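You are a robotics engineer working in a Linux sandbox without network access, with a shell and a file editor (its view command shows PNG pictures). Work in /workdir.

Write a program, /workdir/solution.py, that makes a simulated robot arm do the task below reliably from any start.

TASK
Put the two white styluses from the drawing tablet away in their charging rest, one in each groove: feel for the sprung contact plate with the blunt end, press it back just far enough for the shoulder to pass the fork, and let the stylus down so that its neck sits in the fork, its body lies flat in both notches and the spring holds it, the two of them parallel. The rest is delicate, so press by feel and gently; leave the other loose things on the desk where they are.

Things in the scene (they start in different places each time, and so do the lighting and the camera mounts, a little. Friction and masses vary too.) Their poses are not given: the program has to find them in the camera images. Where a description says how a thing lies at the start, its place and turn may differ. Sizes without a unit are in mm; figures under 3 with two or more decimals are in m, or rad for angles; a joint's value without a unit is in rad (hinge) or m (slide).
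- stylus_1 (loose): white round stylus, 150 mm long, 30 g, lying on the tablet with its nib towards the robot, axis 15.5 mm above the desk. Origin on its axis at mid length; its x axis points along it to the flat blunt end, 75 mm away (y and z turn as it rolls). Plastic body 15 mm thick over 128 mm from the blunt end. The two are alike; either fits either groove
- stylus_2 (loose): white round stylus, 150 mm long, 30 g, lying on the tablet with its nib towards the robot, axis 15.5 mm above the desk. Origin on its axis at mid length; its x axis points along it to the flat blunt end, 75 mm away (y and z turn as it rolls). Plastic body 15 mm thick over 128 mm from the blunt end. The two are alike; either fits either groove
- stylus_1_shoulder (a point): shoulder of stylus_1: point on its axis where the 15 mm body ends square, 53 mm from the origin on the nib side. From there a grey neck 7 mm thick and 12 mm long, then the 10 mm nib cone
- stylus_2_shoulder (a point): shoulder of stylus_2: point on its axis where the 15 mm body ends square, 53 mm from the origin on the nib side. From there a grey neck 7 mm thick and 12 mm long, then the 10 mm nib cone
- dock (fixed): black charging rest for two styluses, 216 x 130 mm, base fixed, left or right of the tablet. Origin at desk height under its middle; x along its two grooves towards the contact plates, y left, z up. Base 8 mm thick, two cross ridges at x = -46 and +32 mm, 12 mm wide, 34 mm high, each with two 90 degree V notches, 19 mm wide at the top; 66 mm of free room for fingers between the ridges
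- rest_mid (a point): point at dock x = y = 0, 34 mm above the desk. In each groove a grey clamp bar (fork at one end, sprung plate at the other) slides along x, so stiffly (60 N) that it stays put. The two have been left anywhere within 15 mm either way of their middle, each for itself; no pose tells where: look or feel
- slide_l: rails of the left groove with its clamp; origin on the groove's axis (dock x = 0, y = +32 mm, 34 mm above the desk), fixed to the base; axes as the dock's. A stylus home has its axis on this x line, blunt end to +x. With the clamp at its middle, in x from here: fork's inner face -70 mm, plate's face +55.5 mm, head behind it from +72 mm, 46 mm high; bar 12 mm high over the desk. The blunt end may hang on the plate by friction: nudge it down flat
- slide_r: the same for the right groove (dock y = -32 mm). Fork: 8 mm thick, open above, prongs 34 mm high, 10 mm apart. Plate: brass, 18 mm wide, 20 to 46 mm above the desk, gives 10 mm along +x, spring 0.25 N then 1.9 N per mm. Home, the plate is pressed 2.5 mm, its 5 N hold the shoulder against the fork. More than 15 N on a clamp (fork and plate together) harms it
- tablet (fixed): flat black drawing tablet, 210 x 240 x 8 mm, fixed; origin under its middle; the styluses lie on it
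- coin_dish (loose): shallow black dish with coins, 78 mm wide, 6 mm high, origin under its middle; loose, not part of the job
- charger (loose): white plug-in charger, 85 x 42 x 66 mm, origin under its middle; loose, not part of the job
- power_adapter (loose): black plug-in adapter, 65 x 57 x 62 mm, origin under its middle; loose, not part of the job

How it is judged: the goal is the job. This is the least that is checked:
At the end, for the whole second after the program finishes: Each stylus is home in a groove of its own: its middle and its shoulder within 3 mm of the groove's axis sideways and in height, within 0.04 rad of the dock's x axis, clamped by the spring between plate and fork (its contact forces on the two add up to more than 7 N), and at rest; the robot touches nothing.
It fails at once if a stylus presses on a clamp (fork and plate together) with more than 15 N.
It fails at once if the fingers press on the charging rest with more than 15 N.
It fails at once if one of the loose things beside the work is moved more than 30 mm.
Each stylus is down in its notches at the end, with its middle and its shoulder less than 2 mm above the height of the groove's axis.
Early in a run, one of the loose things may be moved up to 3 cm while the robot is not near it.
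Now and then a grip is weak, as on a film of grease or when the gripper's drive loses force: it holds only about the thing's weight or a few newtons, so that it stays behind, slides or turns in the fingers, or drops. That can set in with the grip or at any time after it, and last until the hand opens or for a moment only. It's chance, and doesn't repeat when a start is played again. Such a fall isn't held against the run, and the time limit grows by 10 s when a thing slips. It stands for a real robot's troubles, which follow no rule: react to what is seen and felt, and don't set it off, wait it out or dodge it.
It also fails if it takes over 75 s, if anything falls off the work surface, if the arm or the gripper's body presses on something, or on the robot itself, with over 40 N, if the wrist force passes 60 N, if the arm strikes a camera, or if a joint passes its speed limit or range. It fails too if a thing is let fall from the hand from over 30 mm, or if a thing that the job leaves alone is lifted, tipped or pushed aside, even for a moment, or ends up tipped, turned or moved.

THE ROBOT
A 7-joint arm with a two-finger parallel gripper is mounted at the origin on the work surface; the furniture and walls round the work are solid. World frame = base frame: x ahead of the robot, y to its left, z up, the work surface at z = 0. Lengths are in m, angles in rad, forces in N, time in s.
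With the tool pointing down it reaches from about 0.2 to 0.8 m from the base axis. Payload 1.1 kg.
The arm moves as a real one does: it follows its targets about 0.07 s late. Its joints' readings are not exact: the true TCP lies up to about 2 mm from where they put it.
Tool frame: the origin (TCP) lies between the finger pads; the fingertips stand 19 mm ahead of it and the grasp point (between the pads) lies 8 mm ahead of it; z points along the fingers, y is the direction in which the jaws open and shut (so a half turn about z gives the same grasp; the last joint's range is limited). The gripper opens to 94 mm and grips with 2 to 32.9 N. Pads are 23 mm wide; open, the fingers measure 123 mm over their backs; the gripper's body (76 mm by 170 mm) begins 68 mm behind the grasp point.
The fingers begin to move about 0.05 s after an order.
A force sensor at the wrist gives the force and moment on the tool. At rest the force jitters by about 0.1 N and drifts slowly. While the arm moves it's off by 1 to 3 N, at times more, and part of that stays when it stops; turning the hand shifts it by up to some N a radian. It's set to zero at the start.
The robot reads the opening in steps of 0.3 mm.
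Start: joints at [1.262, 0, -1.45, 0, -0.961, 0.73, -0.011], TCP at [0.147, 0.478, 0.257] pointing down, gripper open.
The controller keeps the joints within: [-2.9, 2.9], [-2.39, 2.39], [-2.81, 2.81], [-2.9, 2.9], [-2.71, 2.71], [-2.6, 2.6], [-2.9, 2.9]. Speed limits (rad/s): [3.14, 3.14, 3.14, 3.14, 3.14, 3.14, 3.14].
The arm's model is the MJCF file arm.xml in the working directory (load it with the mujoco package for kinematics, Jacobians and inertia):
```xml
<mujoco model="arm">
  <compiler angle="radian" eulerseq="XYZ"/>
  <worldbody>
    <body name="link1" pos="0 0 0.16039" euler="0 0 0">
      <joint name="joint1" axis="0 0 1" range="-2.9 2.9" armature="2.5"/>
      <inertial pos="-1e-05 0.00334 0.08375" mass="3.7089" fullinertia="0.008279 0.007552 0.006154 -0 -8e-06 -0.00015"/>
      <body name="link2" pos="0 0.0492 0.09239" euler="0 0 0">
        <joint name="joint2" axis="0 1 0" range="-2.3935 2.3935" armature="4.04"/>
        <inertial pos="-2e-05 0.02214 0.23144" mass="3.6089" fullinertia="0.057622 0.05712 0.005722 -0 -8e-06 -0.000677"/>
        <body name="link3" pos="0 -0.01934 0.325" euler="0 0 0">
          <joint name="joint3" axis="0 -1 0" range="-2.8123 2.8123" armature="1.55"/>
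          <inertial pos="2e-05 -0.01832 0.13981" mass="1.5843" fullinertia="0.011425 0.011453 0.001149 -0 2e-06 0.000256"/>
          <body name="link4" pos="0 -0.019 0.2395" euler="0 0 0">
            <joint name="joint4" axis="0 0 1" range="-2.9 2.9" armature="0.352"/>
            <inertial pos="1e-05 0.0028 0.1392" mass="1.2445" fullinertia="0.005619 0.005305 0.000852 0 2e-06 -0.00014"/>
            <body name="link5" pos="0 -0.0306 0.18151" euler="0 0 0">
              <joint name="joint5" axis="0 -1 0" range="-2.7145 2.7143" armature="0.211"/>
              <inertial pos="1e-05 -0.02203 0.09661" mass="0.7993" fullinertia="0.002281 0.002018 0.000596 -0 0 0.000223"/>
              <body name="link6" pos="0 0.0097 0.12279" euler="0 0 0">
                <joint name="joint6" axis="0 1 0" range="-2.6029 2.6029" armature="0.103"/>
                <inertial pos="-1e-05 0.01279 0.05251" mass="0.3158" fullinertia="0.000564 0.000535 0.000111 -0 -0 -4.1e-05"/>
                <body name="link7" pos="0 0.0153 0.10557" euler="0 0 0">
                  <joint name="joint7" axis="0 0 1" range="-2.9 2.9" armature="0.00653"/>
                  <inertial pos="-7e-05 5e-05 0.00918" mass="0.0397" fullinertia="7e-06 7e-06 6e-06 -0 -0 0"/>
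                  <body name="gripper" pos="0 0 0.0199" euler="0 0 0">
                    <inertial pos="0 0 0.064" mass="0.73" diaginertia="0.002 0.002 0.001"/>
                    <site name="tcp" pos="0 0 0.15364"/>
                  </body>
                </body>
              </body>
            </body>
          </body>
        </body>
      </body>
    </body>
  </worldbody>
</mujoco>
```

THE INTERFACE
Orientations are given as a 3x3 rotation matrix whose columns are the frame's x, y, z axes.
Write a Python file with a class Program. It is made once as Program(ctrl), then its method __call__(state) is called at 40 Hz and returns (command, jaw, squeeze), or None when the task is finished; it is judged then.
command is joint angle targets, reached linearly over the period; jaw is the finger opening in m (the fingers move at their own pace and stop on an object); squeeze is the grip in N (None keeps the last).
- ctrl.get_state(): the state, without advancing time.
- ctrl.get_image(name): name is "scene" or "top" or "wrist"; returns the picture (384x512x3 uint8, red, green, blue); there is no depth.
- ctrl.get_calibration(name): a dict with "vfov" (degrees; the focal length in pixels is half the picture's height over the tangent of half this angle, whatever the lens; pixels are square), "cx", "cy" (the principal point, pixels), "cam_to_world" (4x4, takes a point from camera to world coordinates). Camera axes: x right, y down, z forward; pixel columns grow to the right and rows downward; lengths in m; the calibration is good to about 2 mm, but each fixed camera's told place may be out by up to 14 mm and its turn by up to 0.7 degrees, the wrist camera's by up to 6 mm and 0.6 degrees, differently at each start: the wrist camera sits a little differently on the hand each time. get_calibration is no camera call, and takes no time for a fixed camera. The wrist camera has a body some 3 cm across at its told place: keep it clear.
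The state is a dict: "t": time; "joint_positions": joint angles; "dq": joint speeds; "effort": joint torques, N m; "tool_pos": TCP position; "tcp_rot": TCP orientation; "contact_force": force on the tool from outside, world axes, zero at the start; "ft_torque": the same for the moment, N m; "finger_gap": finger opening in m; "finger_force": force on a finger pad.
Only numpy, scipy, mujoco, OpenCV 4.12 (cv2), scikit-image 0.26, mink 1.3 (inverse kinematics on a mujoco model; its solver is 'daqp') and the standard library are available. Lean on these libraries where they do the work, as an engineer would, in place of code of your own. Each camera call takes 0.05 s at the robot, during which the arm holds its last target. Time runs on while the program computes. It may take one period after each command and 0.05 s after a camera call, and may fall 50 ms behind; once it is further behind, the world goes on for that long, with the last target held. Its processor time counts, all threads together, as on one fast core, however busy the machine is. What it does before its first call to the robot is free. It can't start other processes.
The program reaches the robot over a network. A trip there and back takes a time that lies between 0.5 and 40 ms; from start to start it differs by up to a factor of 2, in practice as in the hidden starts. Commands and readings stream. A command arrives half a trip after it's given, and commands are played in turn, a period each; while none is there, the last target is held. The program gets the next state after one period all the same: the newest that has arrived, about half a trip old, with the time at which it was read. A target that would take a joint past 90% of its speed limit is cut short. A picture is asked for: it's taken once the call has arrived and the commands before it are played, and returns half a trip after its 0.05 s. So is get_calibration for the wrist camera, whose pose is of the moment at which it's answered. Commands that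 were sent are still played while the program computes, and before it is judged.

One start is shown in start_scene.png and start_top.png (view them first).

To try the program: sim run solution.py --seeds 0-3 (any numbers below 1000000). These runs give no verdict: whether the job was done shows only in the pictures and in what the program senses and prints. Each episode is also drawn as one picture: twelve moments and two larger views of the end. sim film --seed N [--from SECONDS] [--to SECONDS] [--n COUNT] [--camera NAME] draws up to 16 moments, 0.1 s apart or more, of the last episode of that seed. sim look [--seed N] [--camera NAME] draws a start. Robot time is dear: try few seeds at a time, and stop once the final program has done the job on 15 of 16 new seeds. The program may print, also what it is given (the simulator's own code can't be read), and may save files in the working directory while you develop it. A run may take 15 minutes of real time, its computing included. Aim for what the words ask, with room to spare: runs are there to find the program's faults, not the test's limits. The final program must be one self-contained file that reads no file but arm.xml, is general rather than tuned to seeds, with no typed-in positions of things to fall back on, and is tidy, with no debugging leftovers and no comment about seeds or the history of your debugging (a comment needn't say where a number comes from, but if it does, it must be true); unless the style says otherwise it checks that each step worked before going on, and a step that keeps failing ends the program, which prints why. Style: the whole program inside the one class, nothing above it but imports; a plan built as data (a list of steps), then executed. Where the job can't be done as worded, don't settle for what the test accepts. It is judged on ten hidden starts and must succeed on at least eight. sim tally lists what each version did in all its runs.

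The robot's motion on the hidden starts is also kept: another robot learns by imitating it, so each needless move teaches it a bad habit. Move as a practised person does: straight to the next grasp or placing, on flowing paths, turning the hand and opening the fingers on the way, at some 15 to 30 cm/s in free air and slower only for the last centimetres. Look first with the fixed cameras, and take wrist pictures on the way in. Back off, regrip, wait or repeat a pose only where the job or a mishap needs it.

View /workdir/start_scene.png

View /workdir/start_top.png

```bash
cd /workdir; ls -la; sim --help; sim run --help; sim look --help; sim film --help; nproc; python -V
```

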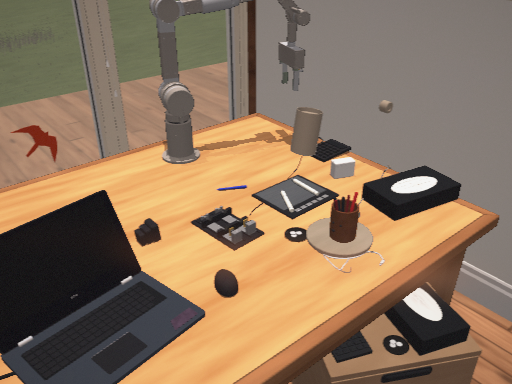

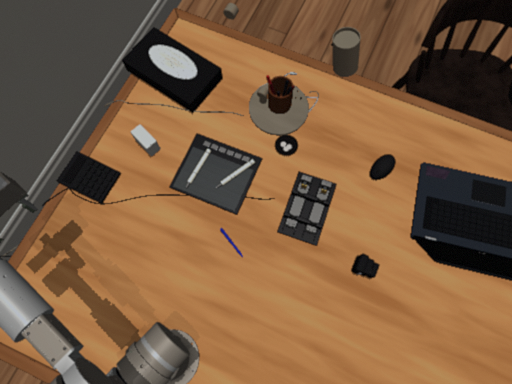

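```text
total 544
drwxr-xr-x  3 agent agent   4096 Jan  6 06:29 .
drwxr-xr-x 23 root  root    4096 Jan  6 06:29 ..
-rw-r--r--  1 agent agent   2389 Jan  1  1970 arm.xml
drwxr-xr-x  2 agent agent   4096 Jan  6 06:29 pics
-rw-r--r--  1 agent agent 267425 Jan  1  1970 start_scene.png
-rw-r--r--  1 agent agent 267306 Jan  1  1970 start_top.png
usage: sim [-h] {run,look,film,tally} ...

positional arguments:
  {run,look,film,tally}

options:
  -h, --help            show this help message and exit
usage: sim run [-h] [--seeds SEEDS] [--film] program

positional arguments:
  program

options:
  -h, --help     show this help message and exit
  --seeds SEEDS
  --film
usage: sim look [-h] [--seed SEED] [--camera CAMERA]

options:
  -h, --help       show this help message and exit
  --seed SEED
  --camera CAMERA
usage: sim film [-h] [--seed SEED] [--from START] [--to STOP] [--n N]
                [--camera CAMERA]

options:
  -h, --help       show this help message and exit
  --seed SEED
  --from START
  --to STOP
  --n N
  --camera CAMERA
4
Python 3.13.15
```

```bash
cd /workdir; ls pics; for s in 0 1 2 3; do sim look --seed $s --camera top; done; sim look --seed 0 --camera wrist; sim look --seed 0; sim tally; ls pics
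```

```text
picture: /workdir/pics/look_1.png
picture: /workdir/pics/look_2.png
picture: /workdir/pics/look_3.png
picture: /workdir/pics/look_4.png
picture: /workdir/pics/look_5.png
picture: /workdir/pics/look_6.png
no runs yet
look_1.png
look_2.png
look_3.png
look_4.png
look_5.png
look_6.png
```

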